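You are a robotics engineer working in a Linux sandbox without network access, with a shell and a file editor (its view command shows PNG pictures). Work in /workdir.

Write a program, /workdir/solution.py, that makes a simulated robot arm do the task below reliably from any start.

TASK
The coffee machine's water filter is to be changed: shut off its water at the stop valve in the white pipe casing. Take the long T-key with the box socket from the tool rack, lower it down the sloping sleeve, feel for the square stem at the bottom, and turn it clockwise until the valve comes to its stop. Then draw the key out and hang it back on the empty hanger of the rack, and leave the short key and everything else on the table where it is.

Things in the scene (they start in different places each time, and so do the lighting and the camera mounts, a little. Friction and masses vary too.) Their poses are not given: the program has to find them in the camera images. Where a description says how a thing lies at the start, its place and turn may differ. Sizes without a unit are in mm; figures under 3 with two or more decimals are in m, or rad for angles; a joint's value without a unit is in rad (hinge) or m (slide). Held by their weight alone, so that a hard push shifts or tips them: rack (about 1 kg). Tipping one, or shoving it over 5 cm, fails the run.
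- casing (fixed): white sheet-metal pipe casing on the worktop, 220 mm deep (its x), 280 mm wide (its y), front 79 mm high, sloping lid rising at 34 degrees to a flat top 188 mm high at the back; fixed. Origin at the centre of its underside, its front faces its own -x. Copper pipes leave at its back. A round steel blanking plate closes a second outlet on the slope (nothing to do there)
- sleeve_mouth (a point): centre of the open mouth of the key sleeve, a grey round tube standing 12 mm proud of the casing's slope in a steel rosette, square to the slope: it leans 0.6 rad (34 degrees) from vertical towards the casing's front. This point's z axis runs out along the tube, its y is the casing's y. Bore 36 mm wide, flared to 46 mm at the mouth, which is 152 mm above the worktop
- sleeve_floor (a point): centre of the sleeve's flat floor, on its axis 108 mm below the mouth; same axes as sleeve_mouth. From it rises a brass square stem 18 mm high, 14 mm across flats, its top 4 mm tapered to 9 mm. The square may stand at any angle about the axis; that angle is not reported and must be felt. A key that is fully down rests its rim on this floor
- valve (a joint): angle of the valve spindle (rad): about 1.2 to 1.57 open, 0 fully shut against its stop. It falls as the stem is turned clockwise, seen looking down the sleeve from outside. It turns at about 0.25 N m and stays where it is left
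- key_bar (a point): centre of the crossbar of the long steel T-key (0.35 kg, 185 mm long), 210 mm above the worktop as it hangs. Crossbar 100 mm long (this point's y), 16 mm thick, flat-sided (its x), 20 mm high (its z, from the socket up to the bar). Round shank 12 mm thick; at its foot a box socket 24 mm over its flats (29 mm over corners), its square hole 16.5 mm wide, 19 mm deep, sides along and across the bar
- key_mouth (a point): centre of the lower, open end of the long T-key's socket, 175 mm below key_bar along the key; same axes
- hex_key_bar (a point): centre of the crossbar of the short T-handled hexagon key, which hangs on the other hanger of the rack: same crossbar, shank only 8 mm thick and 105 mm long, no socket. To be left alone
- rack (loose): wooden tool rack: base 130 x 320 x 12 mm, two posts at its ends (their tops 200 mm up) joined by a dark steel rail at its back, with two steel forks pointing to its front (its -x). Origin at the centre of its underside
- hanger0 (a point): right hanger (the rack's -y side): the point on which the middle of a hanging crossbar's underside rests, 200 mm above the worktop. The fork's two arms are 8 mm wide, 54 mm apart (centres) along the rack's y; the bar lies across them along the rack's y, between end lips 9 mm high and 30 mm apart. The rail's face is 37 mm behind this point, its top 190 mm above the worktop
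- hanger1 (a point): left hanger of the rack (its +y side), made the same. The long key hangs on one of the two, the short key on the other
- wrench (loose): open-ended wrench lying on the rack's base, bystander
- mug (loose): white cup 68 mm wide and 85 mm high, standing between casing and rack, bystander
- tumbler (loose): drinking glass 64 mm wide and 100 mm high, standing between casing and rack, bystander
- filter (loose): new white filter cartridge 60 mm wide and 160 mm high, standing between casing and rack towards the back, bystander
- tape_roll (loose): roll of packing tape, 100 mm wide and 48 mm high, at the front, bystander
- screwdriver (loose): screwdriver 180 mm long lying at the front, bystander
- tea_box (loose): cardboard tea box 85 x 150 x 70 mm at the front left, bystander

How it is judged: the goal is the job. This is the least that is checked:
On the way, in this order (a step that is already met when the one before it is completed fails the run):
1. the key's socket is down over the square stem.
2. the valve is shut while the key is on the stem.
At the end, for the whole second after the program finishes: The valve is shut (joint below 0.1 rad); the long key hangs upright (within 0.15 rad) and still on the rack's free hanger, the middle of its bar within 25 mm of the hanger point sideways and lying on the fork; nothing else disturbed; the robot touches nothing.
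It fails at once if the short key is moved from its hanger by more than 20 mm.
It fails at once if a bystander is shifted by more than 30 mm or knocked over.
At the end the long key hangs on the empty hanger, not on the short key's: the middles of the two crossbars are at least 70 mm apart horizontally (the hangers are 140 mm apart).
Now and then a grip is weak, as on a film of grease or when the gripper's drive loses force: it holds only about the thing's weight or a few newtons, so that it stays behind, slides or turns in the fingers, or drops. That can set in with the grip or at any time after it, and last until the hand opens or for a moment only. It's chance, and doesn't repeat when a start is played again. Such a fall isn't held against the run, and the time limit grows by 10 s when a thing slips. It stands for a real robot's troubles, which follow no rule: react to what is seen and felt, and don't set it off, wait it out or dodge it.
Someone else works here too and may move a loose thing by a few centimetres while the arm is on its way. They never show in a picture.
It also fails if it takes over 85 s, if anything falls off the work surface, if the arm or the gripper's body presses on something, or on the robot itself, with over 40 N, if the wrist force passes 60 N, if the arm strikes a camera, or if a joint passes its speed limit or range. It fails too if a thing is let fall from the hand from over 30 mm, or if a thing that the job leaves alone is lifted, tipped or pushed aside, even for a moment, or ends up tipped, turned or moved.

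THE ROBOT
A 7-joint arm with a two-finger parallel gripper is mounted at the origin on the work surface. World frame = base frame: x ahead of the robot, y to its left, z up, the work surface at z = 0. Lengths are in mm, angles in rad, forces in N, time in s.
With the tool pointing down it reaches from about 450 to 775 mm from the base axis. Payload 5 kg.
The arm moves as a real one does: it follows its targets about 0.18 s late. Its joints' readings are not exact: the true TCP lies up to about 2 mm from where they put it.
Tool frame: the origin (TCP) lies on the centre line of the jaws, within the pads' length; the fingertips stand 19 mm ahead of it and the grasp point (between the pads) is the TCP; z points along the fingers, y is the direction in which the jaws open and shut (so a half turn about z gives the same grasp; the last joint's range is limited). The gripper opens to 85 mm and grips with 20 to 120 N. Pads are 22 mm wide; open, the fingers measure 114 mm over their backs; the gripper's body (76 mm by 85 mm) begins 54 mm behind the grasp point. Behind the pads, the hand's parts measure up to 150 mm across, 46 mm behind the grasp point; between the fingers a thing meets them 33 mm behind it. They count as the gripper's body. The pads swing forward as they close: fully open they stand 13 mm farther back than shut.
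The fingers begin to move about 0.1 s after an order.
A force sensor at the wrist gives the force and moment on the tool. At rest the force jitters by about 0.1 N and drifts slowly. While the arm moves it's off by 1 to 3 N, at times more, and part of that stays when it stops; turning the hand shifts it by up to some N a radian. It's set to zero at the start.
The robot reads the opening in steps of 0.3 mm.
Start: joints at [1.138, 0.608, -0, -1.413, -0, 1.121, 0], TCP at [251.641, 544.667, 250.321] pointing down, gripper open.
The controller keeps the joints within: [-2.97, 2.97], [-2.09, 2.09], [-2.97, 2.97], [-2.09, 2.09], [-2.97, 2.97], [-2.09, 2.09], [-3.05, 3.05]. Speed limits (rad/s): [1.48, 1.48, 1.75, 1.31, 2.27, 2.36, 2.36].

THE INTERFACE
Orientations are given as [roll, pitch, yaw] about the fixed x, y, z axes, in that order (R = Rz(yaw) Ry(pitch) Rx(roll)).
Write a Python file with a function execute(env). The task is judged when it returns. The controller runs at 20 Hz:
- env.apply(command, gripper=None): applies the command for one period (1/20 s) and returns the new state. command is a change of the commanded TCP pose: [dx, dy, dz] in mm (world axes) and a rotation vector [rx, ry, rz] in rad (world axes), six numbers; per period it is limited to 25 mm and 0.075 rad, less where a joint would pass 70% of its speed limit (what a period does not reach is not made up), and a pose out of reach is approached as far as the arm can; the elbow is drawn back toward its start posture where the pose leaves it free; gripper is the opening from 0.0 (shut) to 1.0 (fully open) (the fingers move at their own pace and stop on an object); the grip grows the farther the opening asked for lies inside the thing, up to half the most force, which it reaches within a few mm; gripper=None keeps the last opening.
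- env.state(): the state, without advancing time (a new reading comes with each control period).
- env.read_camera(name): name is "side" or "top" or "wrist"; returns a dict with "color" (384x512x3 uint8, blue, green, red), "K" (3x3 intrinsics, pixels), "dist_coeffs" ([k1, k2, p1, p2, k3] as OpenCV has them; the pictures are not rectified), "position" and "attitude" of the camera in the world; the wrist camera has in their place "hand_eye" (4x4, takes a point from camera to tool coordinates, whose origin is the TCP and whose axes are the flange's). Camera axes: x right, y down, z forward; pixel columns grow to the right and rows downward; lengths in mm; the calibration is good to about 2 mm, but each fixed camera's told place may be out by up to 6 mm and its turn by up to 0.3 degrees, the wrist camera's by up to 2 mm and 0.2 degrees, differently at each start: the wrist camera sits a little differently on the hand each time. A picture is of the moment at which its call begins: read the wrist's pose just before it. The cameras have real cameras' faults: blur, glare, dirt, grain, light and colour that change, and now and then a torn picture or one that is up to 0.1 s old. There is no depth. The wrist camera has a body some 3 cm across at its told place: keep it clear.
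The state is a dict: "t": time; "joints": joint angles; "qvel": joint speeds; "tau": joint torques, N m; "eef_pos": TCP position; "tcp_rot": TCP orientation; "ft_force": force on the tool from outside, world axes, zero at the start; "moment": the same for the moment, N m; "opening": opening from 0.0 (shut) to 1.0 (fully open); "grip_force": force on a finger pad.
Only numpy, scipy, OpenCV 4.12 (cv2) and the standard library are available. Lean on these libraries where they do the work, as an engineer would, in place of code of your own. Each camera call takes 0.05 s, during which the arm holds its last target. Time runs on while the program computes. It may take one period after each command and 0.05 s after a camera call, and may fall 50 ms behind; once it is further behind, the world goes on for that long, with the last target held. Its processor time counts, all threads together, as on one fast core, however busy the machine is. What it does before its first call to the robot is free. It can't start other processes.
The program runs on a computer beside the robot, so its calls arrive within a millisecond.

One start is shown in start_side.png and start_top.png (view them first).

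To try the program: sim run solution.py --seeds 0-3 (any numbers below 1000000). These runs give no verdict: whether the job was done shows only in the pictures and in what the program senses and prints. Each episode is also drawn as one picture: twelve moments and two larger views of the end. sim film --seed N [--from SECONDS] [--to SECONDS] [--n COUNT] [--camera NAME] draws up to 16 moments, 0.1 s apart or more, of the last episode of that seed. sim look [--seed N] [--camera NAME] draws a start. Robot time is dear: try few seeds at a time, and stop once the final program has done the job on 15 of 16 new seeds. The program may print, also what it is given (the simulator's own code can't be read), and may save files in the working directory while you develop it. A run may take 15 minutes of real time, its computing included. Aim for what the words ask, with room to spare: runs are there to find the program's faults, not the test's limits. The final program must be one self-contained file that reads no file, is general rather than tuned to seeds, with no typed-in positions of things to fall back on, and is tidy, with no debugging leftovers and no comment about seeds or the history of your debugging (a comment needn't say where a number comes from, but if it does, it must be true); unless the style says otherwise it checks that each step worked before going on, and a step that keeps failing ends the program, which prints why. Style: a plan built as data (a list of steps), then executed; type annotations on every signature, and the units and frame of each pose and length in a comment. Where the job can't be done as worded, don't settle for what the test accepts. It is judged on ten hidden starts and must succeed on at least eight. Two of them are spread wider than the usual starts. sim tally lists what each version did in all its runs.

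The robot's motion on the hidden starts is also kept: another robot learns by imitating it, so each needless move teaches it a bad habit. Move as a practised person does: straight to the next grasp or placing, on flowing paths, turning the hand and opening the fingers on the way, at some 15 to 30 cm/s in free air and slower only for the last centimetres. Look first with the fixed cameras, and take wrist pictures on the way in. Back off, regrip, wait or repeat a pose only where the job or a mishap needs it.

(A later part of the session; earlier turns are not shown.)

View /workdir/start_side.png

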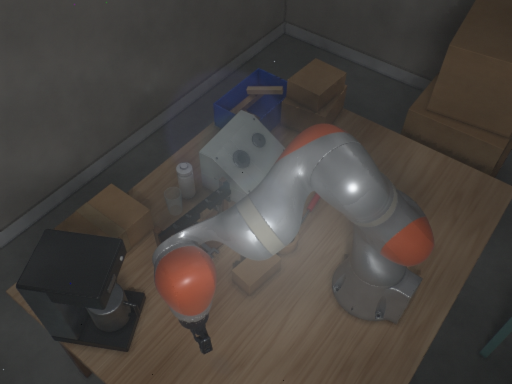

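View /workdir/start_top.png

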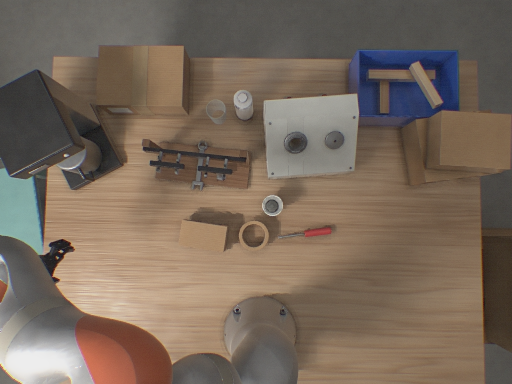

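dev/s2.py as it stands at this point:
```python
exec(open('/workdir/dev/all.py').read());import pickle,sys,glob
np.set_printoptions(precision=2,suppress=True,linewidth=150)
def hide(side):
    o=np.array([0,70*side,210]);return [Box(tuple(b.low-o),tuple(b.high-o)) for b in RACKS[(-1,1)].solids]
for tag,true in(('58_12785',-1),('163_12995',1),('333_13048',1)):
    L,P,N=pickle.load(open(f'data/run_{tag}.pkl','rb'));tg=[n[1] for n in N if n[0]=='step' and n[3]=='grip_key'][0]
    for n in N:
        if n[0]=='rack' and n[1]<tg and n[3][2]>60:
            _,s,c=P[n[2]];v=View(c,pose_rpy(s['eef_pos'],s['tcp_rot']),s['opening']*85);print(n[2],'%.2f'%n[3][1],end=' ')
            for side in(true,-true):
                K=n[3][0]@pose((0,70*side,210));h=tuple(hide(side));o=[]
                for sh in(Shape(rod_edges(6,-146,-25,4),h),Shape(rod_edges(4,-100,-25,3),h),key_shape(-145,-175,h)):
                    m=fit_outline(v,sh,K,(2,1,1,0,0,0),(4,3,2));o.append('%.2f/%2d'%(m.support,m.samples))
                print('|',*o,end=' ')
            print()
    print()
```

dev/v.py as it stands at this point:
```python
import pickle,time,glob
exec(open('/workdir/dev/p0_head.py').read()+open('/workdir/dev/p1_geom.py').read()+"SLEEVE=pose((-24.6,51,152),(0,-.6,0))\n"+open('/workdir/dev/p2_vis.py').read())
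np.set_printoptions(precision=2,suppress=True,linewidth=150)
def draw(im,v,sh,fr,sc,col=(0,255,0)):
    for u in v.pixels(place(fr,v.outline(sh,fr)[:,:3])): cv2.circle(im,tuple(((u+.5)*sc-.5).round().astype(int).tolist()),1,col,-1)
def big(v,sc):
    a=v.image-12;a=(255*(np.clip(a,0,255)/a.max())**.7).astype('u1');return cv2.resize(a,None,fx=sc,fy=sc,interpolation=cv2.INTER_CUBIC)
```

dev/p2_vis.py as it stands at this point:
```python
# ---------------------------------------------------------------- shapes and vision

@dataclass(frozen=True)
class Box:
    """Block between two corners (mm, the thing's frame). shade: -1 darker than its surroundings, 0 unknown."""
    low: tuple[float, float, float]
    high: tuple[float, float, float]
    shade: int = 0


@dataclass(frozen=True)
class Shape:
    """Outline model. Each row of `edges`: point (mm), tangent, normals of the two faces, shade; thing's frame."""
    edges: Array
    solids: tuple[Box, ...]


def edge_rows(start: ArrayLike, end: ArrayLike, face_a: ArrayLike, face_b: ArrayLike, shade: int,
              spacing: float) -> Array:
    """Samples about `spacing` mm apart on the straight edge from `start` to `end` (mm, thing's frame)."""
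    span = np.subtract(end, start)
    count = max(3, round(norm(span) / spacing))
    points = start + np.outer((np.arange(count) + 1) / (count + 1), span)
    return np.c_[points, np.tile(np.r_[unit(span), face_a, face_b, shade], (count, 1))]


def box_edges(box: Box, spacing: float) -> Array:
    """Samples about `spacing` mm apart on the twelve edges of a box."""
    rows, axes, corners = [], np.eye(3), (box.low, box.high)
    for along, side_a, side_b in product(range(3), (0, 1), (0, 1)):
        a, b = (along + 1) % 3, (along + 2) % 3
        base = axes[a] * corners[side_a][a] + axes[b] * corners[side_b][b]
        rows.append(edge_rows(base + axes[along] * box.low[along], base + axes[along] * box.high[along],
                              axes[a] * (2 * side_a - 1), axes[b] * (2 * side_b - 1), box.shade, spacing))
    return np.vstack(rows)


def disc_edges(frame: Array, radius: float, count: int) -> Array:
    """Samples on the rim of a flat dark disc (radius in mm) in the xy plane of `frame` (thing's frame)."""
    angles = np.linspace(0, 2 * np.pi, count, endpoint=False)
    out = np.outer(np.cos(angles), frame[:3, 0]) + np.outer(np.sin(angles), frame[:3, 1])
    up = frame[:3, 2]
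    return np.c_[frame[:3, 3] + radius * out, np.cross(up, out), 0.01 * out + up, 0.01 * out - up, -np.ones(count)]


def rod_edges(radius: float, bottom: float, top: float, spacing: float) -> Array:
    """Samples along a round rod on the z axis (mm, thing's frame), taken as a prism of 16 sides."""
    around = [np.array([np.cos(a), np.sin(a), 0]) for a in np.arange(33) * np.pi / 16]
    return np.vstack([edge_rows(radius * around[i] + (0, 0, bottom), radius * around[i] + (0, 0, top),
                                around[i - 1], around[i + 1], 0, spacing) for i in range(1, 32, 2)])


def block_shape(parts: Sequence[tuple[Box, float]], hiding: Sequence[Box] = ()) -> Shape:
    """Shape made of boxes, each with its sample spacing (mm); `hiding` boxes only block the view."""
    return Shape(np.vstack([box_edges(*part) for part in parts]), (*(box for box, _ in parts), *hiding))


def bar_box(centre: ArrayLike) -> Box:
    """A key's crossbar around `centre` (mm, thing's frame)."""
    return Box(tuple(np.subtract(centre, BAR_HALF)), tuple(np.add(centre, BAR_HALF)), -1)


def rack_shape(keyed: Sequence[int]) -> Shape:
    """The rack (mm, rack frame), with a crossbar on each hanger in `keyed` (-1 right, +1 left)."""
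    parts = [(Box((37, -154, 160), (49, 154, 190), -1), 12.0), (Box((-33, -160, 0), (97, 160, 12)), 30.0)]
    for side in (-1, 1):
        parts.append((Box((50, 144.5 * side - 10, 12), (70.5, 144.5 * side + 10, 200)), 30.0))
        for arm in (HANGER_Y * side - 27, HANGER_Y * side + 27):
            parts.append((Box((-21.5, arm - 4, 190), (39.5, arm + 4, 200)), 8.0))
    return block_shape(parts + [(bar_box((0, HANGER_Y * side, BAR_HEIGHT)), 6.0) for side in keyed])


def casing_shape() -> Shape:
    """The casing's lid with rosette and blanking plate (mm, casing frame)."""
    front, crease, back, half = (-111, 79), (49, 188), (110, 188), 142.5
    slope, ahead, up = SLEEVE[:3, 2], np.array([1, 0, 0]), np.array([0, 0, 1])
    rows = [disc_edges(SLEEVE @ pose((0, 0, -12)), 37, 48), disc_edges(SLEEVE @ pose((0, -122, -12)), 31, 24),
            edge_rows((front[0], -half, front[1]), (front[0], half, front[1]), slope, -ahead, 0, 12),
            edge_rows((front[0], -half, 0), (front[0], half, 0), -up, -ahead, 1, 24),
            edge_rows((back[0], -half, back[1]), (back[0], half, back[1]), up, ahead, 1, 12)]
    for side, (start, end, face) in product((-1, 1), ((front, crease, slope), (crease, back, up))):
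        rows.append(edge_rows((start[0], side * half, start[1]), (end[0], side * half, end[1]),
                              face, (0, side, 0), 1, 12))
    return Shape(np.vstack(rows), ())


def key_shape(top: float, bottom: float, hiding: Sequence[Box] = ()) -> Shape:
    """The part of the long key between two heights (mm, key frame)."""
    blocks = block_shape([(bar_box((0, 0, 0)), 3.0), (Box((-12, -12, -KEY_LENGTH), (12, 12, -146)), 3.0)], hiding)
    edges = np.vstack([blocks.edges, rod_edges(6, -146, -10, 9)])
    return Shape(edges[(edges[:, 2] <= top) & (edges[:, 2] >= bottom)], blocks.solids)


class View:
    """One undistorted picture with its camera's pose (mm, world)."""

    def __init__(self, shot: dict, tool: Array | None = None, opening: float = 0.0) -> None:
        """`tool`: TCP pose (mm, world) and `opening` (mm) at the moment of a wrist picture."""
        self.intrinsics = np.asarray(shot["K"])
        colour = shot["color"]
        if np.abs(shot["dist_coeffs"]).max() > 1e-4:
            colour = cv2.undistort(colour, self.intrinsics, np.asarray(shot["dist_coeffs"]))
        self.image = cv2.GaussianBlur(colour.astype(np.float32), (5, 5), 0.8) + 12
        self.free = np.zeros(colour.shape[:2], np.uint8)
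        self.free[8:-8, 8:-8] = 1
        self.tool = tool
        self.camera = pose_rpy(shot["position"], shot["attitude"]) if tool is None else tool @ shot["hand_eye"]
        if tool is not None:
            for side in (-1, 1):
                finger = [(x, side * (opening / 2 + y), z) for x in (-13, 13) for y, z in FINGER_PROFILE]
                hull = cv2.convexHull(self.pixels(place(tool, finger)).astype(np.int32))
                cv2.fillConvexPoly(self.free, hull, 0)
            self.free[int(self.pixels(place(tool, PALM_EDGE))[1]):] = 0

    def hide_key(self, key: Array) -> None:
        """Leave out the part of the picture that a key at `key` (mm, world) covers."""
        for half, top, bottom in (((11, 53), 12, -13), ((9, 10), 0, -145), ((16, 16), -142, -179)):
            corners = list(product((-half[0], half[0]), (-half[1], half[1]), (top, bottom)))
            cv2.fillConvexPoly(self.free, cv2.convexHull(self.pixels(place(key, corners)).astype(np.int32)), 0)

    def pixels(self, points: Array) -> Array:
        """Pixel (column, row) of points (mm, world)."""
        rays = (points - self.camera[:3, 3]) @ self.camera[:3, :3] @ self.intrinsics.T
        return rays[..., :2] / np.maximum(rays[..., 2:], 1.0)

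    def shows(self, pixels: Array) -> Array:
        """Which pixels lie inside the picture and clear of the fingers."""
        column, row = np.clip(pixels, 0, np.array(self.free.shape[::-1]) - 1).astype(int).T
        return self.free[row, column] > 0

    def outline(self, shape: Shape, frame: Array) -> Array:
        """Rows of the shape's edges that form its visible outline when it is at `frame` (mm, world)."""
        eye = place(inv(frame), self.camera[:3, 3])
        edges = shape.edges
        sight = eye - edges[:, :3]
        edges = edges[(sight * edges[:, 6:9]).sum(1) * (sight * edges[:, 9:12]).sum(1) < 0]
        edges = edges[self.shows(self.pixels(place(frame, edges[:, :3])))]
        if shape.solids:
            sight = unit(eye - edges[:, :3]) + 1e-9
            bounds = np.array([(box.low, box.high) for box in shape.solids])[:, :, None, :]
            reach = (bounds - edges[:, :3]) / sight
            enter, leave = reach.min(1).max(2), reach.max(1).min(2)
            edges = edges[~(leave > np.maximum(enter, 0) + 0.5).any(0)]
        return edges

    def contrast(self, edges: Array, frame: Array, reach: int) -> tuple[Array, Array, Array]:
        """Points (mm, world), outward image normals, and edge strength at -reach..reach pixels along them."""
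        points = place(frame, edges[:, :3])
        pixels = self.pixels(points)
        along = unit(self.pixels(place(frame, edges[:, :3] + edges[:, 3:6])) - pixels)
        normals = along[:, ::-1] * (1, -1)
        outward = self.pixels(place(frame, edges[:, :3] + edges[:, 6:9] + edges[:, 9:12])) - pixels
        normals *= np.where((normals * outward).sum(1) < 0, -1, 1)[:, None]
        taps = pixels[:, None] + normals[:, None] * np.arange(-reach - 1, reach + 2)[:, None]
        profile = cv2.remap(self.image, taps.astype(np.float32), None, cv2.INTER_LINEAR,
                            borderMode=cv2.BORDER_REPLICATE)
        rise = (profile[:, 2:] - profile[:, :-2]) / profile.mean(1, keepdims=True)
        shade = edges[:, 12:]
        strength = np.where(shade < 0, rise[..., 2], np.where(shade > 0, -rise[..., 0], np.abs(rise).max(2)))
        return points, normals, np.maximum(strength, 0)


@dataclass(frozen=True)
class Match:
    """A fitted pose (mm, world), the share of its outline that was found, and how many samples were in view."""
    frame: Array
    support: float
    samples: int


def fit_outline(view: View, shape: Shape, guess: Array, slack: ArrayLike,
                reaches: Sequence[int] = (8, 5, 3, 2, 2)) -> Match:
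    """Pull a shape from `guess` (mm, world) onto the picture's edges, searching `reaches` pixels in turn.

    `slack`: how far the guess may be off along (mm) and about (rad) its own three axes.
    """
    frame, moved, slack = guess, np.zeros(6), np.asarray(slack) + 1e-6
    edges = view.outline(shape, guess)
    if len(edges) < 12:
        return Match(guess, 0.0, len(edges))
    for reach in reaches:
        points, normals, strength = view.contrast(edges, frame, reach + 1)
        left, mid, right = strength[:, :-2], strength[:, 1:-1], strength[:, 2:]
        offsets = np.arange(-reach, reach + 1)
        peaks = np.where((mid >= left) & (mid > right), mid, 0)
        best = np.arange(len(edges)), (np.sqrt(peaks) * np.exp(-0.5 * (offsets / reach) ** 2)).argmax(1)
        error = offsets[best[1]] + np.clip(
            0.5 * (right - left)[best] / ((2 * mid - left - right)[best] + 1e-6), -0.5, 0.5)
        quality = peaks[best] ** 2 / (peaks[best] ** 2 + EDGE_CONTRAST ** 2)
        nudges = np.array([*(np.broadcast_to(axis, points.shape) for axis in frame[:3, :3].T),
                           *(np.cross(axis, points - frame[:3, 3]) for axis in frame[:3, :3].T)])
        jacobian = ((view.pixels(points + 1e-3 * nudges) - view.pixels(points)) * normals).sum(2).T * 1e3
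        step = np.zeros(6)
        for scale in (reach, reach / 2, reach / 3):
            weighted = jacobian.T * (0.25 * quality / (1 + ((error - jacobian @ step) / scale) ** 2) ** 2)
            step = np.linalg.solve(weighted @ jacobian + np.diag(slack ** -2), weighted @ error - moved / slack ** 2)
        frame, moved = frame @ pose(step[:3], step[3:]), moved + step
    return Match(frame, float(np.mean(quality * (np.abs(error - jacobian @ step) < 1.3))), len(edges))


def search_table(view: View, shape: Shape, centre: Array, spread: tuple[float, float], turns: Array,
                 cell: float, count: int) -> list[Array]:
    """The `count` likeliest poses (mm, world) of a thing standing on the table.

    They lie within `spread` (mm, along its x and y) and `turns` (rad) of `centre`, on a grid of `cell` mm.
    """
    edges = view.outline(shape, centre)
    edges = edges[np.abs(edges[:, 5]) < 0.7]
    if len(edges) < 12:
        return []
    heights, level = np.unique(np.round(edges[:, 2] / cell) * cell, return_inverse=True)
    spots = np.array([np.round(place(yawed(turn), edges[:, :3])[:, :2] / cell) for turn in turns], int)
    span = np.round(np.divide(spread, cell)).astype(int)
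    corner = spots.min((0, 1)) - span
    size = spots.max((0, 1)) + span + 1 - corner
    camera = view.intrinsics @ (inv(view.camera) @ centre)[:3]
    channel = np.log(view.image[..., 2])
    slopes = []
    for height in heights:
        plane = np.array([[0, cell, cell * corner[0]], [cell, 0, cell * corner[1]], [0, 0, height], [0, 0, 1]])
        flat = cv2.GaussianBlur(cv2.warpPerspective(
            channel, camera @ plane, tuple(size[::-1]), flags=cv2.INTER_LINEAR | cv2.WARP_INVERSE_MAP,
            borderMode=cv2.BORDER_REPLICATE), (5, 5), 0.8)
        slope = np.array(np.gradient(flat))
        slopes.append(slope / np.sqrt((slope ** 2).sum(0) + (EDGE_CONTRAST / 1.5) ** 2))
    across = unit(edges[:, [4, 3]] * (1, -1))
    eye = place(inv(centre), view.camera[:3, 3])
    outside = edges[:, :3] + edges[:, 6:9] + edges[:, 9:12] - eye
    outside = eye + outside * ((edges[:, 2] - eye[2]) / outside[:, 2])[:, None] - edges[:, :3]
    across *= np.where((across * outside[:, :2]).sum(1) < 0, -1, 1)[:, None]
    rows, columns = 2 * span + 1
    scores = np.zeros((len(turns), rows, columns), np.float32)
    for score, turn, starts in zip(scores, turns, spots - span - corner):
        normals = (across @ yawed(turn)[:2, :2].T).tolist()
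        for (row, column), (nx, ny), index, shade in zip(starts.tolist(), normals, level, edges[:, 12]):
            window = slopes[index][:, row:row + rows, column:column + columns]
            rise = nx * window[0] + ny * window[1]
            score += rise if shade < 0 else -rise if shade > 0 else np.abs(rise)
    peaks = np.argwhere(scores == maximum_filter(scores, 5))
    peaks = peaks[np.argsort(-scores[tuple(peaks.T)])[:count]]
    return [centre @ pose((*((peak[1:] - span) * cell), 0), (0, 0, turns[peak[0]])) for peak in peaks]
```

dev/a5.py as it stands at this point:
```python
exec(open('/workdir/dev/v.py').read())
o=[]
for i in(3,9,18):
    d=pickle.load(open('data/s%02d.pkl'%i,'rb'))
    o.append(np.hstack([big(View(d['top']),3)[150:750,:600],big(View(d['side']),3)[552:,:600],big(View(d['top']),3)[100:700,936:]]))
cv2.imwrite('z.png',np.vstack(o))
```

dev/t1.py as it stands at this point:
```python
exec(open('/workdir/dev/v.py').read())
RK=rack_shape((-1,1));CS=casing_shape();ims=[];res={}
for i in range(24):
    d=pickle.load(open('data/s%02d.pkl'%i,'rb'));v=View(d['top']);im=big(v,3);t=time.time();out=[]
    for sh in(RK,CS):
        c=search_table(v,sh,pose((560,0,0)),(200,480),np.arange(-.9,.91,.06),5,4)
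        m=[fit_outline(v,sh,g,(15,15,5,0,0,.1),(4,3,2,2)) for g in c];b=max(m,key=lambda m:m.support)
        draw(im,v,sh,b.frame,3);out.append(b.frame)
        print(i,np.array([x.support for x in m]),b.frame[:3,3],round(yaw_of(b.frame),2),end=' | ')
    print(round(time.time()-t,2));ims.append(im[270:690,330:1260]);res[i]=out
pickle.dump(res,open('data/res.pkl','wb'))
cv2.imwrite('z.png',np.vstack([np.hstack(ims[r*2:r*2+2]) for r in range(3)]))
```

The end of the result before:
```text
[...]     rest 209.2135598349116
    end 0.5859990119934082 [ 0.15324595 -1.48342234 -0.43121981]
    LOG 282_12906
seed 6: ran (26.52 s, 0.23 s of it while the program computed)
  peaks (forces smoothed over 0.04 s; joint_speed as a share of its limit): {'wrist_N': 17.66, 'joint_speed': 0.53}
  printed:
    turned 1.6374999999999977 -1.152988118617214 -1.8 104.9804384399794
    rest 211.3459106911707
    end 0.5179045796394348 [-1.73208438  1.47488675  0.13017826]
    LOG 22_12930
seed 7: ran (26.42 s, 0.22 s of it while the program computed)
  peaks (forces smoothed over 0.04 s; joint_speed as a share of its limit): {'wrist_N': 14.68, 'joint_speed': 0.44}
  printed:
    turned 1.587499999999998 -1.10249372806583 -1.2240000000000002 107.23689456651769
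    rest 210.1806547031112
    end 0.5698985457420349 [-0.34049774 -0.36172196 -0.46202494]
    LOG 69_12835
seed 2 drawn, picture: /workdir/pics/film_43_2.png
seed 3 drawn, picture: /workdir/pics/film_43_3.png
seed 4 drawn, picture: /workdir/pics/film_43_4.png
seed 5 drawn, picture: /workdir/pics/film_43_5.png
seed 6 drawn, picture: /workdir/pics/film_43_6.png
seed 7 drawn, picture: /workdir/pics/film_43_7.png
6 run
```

```bash
cd /workdir; python3 dev/show.py 333_13048 0 6; cp w.png w0.png;  python3 dev/show.py 69_12835 >/dev/null
```

View /workdir/w0.png

View /workdir/z.png

View /workdir/pics/film_43_7.png

```text

 0.00 p-1 step survey 
 0.00 p0 top 0.73/305 [501.6 204.3  -0. ] -0.511 | 0.74/129 [ 578.4 -262.9   -0.1] -0.161 | sock -1 0.00/0 | 0.00/0 | 0.73/17 | sock 1 0.00/0 | 0.00/0 | 0.50/30 | 
 0.00 p0 step reach_hanger 
 1.17 p1 rack 0.00/0 [501.6 204.3  -0. ] -0.511 | 
 1.47 p2 rack 0.00/1 [501.6 204.3  -0. ] -0.511 | 
 1.77 p3 rack 0.00/1 [501.6 204.3  -0. ] -0.511 | 
 2.07 p4 rack 0.00/0 [501.6 204.3  -0. ] -0.511 | 
 2.37 p5 rack 0.00/3 [501.6 204.3  -0. ] -0.511 | 
 2.67 p6 rack 0.00/5 [501.6 204.3  -0. ] -0.511 | 
 2.97 p7 rack 0.35/57 [493.3 196.2  -0.3] -0.485 | 
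 3.27 p8 rack 0.39/101 [496.7 198.8  -0.3] -0.519 | 
 3.57 p9 rack 0.33/132 [496.1 200.1  -0.3] -0.522 | 
 3.87 p10 rack 0.30/142 [497.  202.2  -0.3] -0.604 | 
 4.17 p11 rack 0.31/144 [499.6 198.2  -0.2] -0.513 | 
 4.47 p12 rack 0.25/138 [492.2 194.5   0.2] -0.590 | 
 4.77 p13 rack 0.25/138 [492.3 194.6   0.1] -0.590 | 
 5.07 p14 rack 0.24/138 [492.3 194.5   0.1] -0.590 | 
 5.37 p15 rack 0.25/138 [492.3 194.5   0.2] -0.590 | 
 5.67 p16 rack 0.24/138 [492.3 194.5   0.2] -0.590 | 
 5.97 p17 rack 0.25/138 [492.2 194.4   0.2] -0.590 |
```

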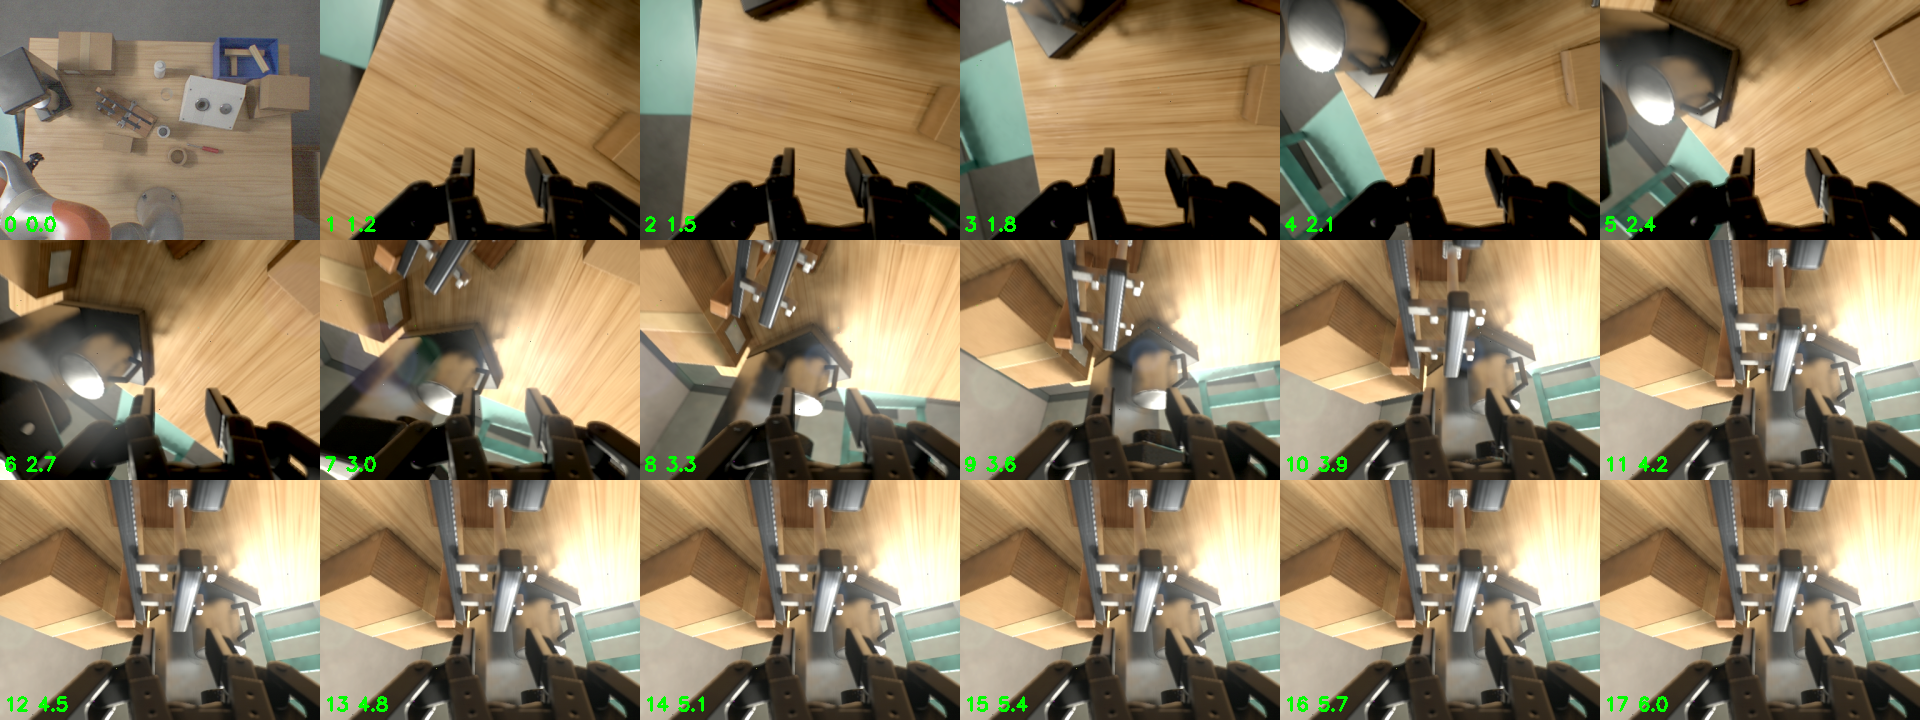

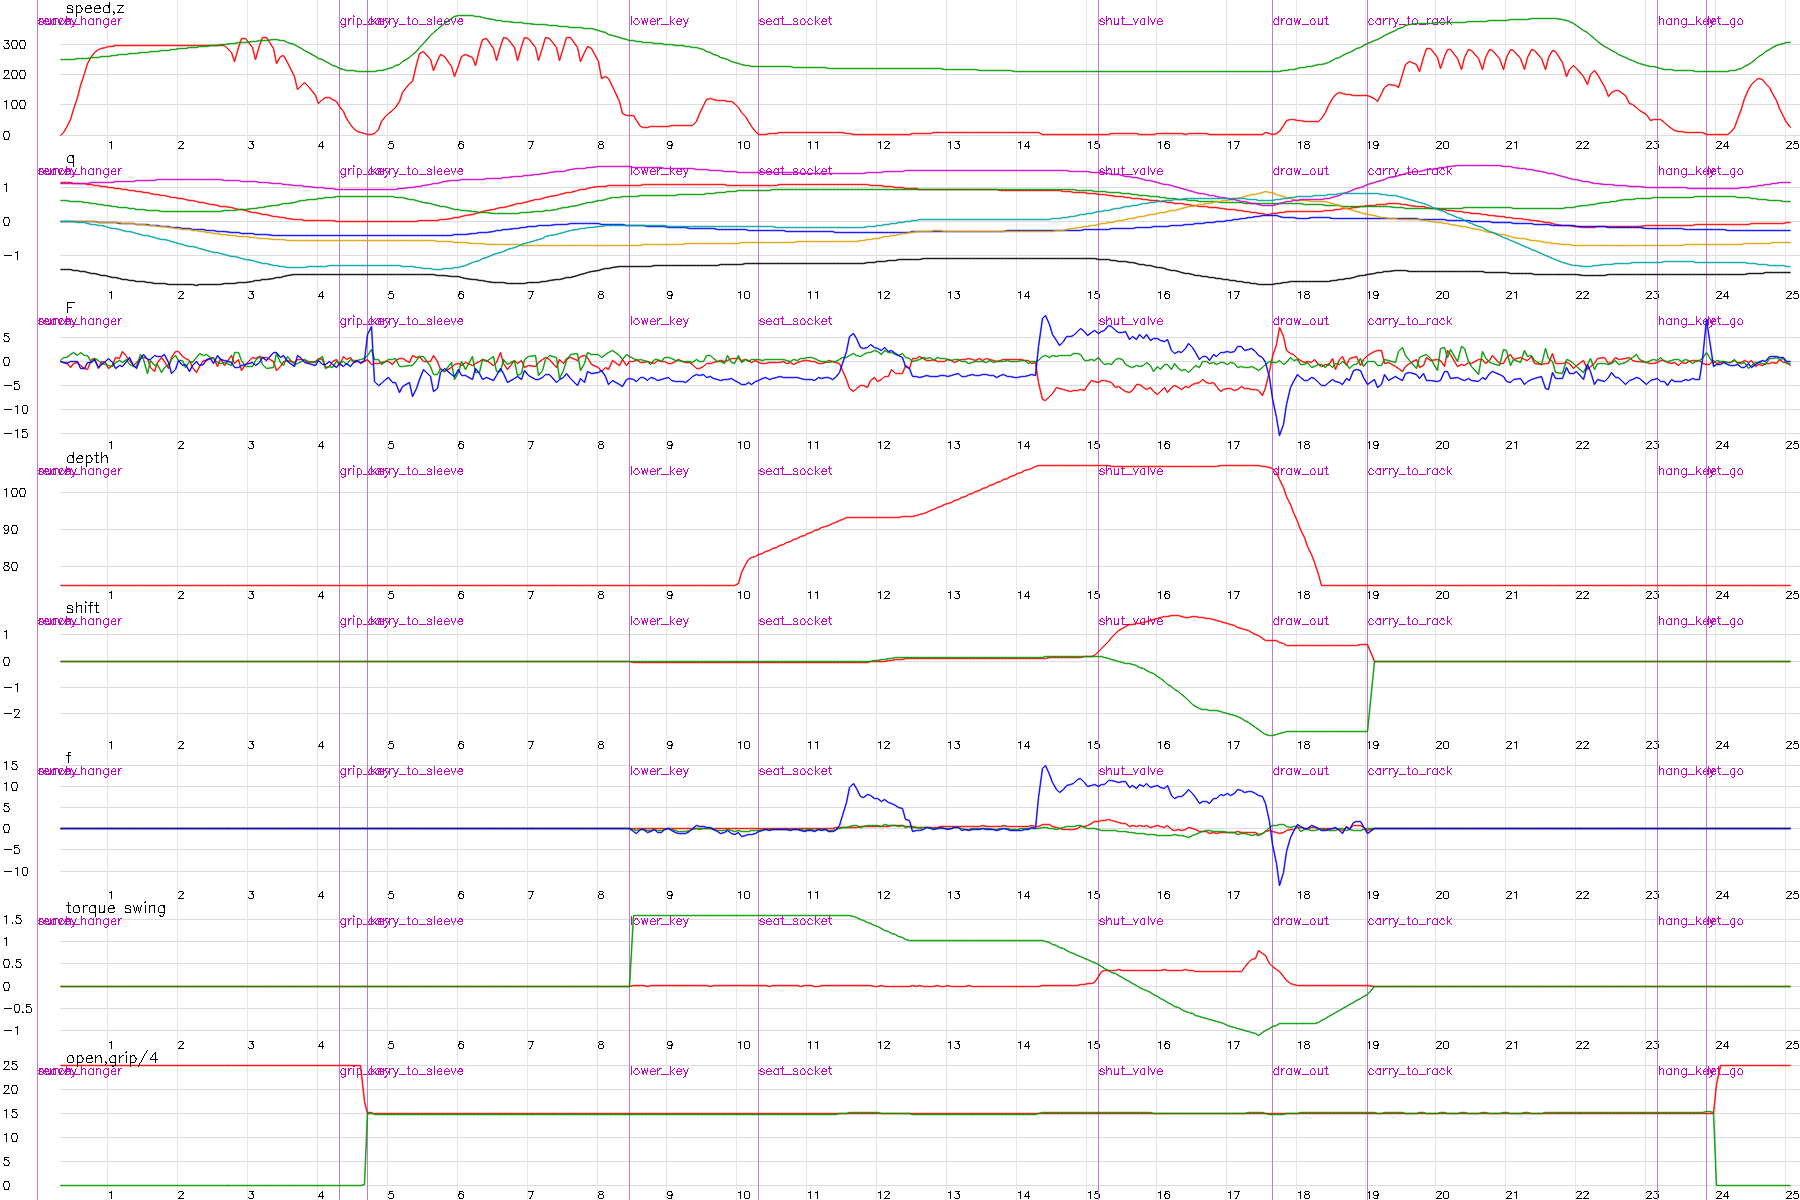

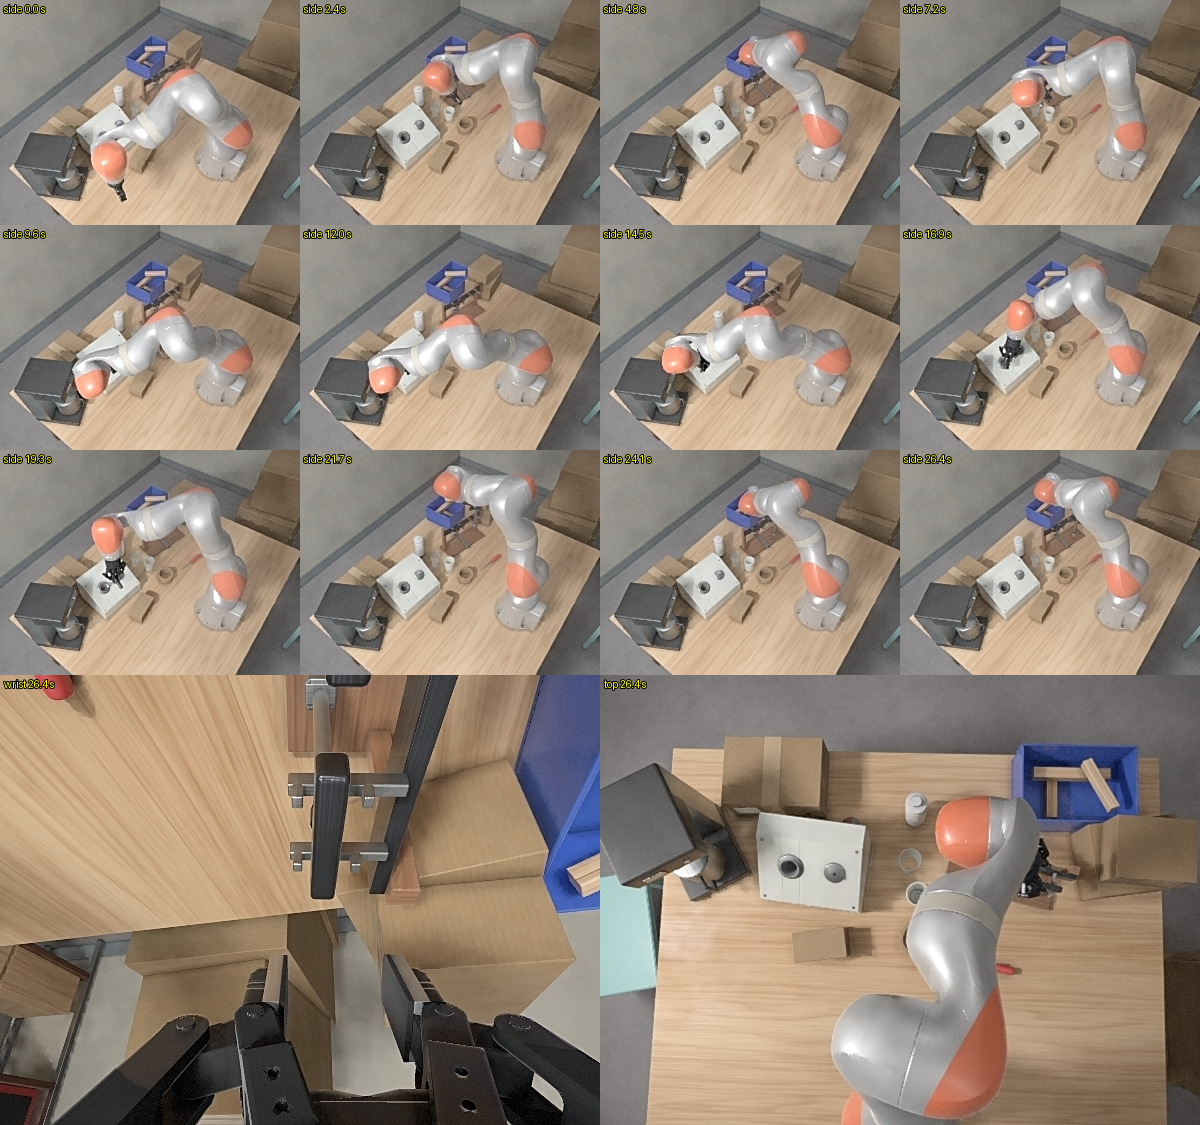

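```bash
cd /workdir; cat > dev/mkbench.py <<'E'
exec(open('/workdir/dev/all.py').read());import pickle,glob
out=[]
for f in sorted(glob.glob('data/run_*')):
    L,P,N=pickle.load(open(f,'rb'));R=[n for n in N if n[0]=='rack']
    good=[n[3][0] for n in R if n[3][1]>.5 and n[3][2]>100]
    if '333_13048' in f: truth=pose((492.9,201.5,0),(0,0,-.521))
    elif good: truth=middle_pose(good)
    else: continue
    tg=[n[1] for n in N if n[0]=='step' and n[3]=='grip_key'];tg=tg[0] if tg else 5
    side=1 if tg==5 else np.sign(place(inv(truth),[s['eef_pos'] for _,_,s in L if s['t']>=tg][0])[1])
    for n in R:
        if n[3][2]>60 and (tg!=5 or n[1]<5): out.append((f[9:-4],n[2],P[n[2]][1],P[n[2]][2],truth,(-1,1) if n[1]<=tg else (int(-side),)))
    print(f,truth[:3,3],side,len(out),np.std([g[:3,3] for g in good],0) if good else '')
pickle.dump(out,open('data/bench.pkl','wb'))
E
python3 dev/mkbench.py
python3 - <<'E'
s=open('dev/p2_vis.py').read()
a=s.index("def search_table")
s=s[:a]+'''def edge_field(image: Array) -> Array:
    """Edges of a log-colour image as complex numbers: size 0 to 1, angle twice that of the gradient."""
    across, down = cv2.Sobel(image, -1, 1, 0, scale=1 / 8), cv2.Sobel(image, -1, 0, 1, scale=1 / 8)
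    xx, yy, xy = (cv2.transform(a * b, np.ones((1, 3))) for a, b in ((across, across), (down, down), (across, down)))
    return (xx - yy + 2j * xy) / (xx + yy + EDGE_CONTRAST ** 2)


def search_table(view: View, shape: Shape, centre: Array, spread: tuple[float, float], turns: Array,
                 cell: float, count: int) -> list[Array]:
    """The `count` likeliest poses (mm, world) of a thing standing on the table.

    They lie within `spread` (mm, along its x and y) and `turns` (rad) of `centre`, on a grid of `cell` mm.
    """
    edges = view.outline(shape, centre)
    edges = edges[np.abs(edges[:, 5]) < 0.7]
    if len(edges) < 12:
        return []
    heights, level = np.unique(np.round(edges[:, 2] / cell) * cell, return_inverse=True)
    spots = np.array([np.round(place(yawed(turn), edges[:, :3])[:, :2] / cell) for turn in turns], int)
    span = np.round(np.divide(spread, cell)).astype(int)
    corner = spots.min((0, 1)) - span
    size = tuple(spots.max((0, 1)) + span + 1 - corner)[::-1]
    camera = view.intrinsics @ (inv(view.camera) @ centre)[:3]
    image, fields = cv2.log(view.image), []
    for height in heights:
        plane = camera @ [[0, cell, cell * corner[0]], [cell, 0, cell * corner[1]], [0, 0, height], [0, 0, 1]]
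        flat, free = (cv2.warpPerspective(layer, plane, size, flags=cv2.INTER_LINEAR | cv2.WARP_INVERSE_MAP,
                                          borderMode=cv2.BORDER_REPLICATE) for layer in (image, view.free))
        fields.append(edge_field(flat) * free)
    rows, columns = 2 * span + 1
    scores = np.zeros((len(turns), rows, columns), np.complex64)
    for score, turn, starts in zip(scores, turns, spots - span - corner):
        phases = np.exp(2j * (np.arctan2(edges[:, 4], edges[:, 3]) + turn)).tolist()
        for (row, column), phase, index in zip(starts.tolist(), phases, level):
            score += phase * fields[index][row:row + rows, column:column + columns]
    peaks = np.argwhere(scores.real == maximum_filter(scores.real, 5))
    peaks = peaks[np.argsort(-scores.real[tuple(peaks.T)])[:count]]
    return [centre @ pose((*((peak[1:] - span) * cell), 0), (0, 0, turns[peak[0]])) for peak in peaks]


'''
s=s.replace("strength = np.where(shade < 0, rise[..., 2], np.where(shade > 0, -rise[..., 0], np.abs(rise).max(2)))","strength = np.abs(rise).max(2)")
open('dev/p2_new.py','w').write(s)
E
cat > dev/bench.py <<'E'
import sys,time,pickle
exec(open('/workdir/dev/all.py').read())
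if len(sys.argv)>1: exec(open(sys.argv[1]).read());RACKS={k:rack_shape(k) for k in RACKS};CASING=casing_shape()
cv2.setNumThreads(1)
B=pickle.load(open('data/bench.pkl','rb'));rng=np.random.default_rng(0);out=[];tt=[]
def note(k,m): global last;last=m
class A: time=0
for tag,i,s,c,truth,keyed in B:
    v=View(c,pose_rpy(s['eef_pos'],s['tcp_rot']),s['opening']*85)
    if len(keyed)==1:v.hide_key(v.tool@inv(GRASP))
    row=[]
    for amp in(8,40):
        j=A();j.arm=A();j.rack=Track(truth@pose((*rng.uniform(-amp,amp,2),0),(0,0,rng.uniform(-1,1)*amp*.003)));t=time.time()
        track_rack(j,v,keyed);tt.append(time.time()-t);row+=[norm(last.frame[:2,3]-truth[:2,3])+100*abs(yaw_of(last.frame)-yaw_of(truth)),last.support]
    out.append(row)
    if row[0]>8 or row[2]>8 or row[1]<.42: print(tag,i,len(keyed),last.samples,np.round(row,2))
o=np.array(out);print(len(o),'ok',(o[:,0]<8).mean(),(o[:,2]<8).mean(),'ms',np.percentile(tt,[50,100])*1e3)
e=o.reshape(-1,2);print('true',np.percentile(e[e[:,0]<8,1],[0,5,25,50,75]).round(2),'false',np.percentile(e[e[:,0]>12,1],[50,75,95,100]).round(2) if (e[:,0]>12).any() else 0, 'err',np.median(e[:,0]))
for i in range(24):
    v=View(pickle.load(open('data/s%02d.pkl'%i,'rb'))['top']);res=pickle.load(open('data/res.pkl','rb'))[i];t=time.time()
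    m=[find_on_table(v,sh,pose((560,0,0)),(220,480),.96) for sh in(RACKS[(-1,1)],CASING)]
    print(*['%.2f%s'%(x.support,'' if norm(x.frame[:2,3]-r[:2,3])<6 else ' BAD') for x,r in zip(m,res)],end=' | ')
print(time.time()-t)
E
python3 dev/bench.py | tail -3; python3 dev/bench.py dev/p2_new.py
```

```text
data/run_163_12995.pkl [ 549.10374261 -261.85789626    0.86270996] 1.0 15 [0.9876488  0.89319124 0.29550326]
data/run_165_13057.pkl [ 5.27672119e+02 -2.68540844e+02  1.22976610e-01] -1.0 20 [0.57674846 0.68343275 0.14191512]
data/run_22_12930.pkl [581.29326477 240.87601381   0.65440863] 1.0 33 [1.83827855 1.46855142 0.24255371]
data/run_282_12906.pkl [ 5.16677721e+02 -1.81458780e+02 -2.60573064e-01] -1.0 46 [3.10034052 1.32062338 0.19901805]
data/run_32_13029.pkl [ 5.30877025e+02  1.98598790e+02 -2.60506493e-01] 1.0 59 [0.76527185 0.31498259 0.51668326]
data/run_333_13048.pkl [492.9 201.5   0. ] 1 65 
data/run_58_12785.pkl [540.43967715 191.08346151   1.1267398 ] -1.0 89 [0.69986903 0.91714758 0.69449751]
data/run_69_12835.pkl [ 5.36015908e+02 -2.63362321e+02  1.76153423e-01] -1.0 102 [0.94070074 1.28846729 0.14989103]
102 ok 0.8823529411764706 0.6470588235294118 ms [17.6513195  27.52923965]
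true [0.29 0.36 0.49 0.58 0.65] false [0.28 0.35 0.44 0.46] err 3.209484489579829
0.63 0.76 | 0.81 0.71 | 0.73 0.74 | 0.76 0.87 | 0.65 0.64 | 0.78 0.84 | 0.76 0.79 | 0.77 0.85 | 0.81 0.82 | 0.75 0.83 | 0.65 0.73 | 0.50 0.81 | 0.78 0.81 | 0.77 0.81 | 0.76 0.80 | 0.79 0.69 | 0.76 0.86 | 0.74 0.82 | 0.77 0.88 | 0.78 0.88 | 0.77 0.87 | 0.68 0.81 | 0.77 0.70 | 0.67 0.78 | 0.2675442695617676
163_12995 3 2 86 [ 5.1   0.46 10.16  0.45]
163_12995 4 2 139 [16.8   0.53 17.    0.54]
163_12995 34 1 89 [11.59  0.54  2.52  0.73]
163_12995 35 1 87 [ 3.7   0.59 19.67  0.47]
282_12906 2 2 113 [3.59 0.34 3.39 0.39]
282_12906 3 2 170 [2.68 0.41 3.04 0.4 ]
282_12906 23 1 69 [3.82 0.69 9.41 0.49]
32_13029 19 1 69 [10.64  0.62 11.73  0.66]
32_13029 20 1 146 [5.58 0.69 8.01 0.68]
32_13029 28 1 83 [ 2.39  0.75 16.95  0.36]
58_12785 3 2 92 [ 2.33  0.45 85.85  0.34]
58_12785 36 1 135 [8.58 0.53 1.49 0.51]
102 ok 0.9607843137254902 0.9215686274509803 ms [17.34304428 25.97928047]
true [0.34 0.47 0.55 0.63 0.69] false [0.47 0.53 0.54 0.54] err 2.288434560425794
0.64 0.82 | 0.82 0.78 | 0.76 0.81 | 0.77 0.89 | 0.69 0.82 | 0.77 0.84 | 0.75 0.82 | 0.77 0.87 | 0.82 0.88 | 0.76 0.84 | 0.71 0.79 | 0.66 0.83 | 0.80 0.82 | 0.76 0.83 | 0.76 0.82 | 0.81 0.85 | 0.76 0.87 | 0.74 0.92 | 0.77 0.89 | 0.77 0.90 | 0.76 0.86 | 0.78 0.83 | 0.77 0.79 | 0.72 0.80 | 0.21276354789733887
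```

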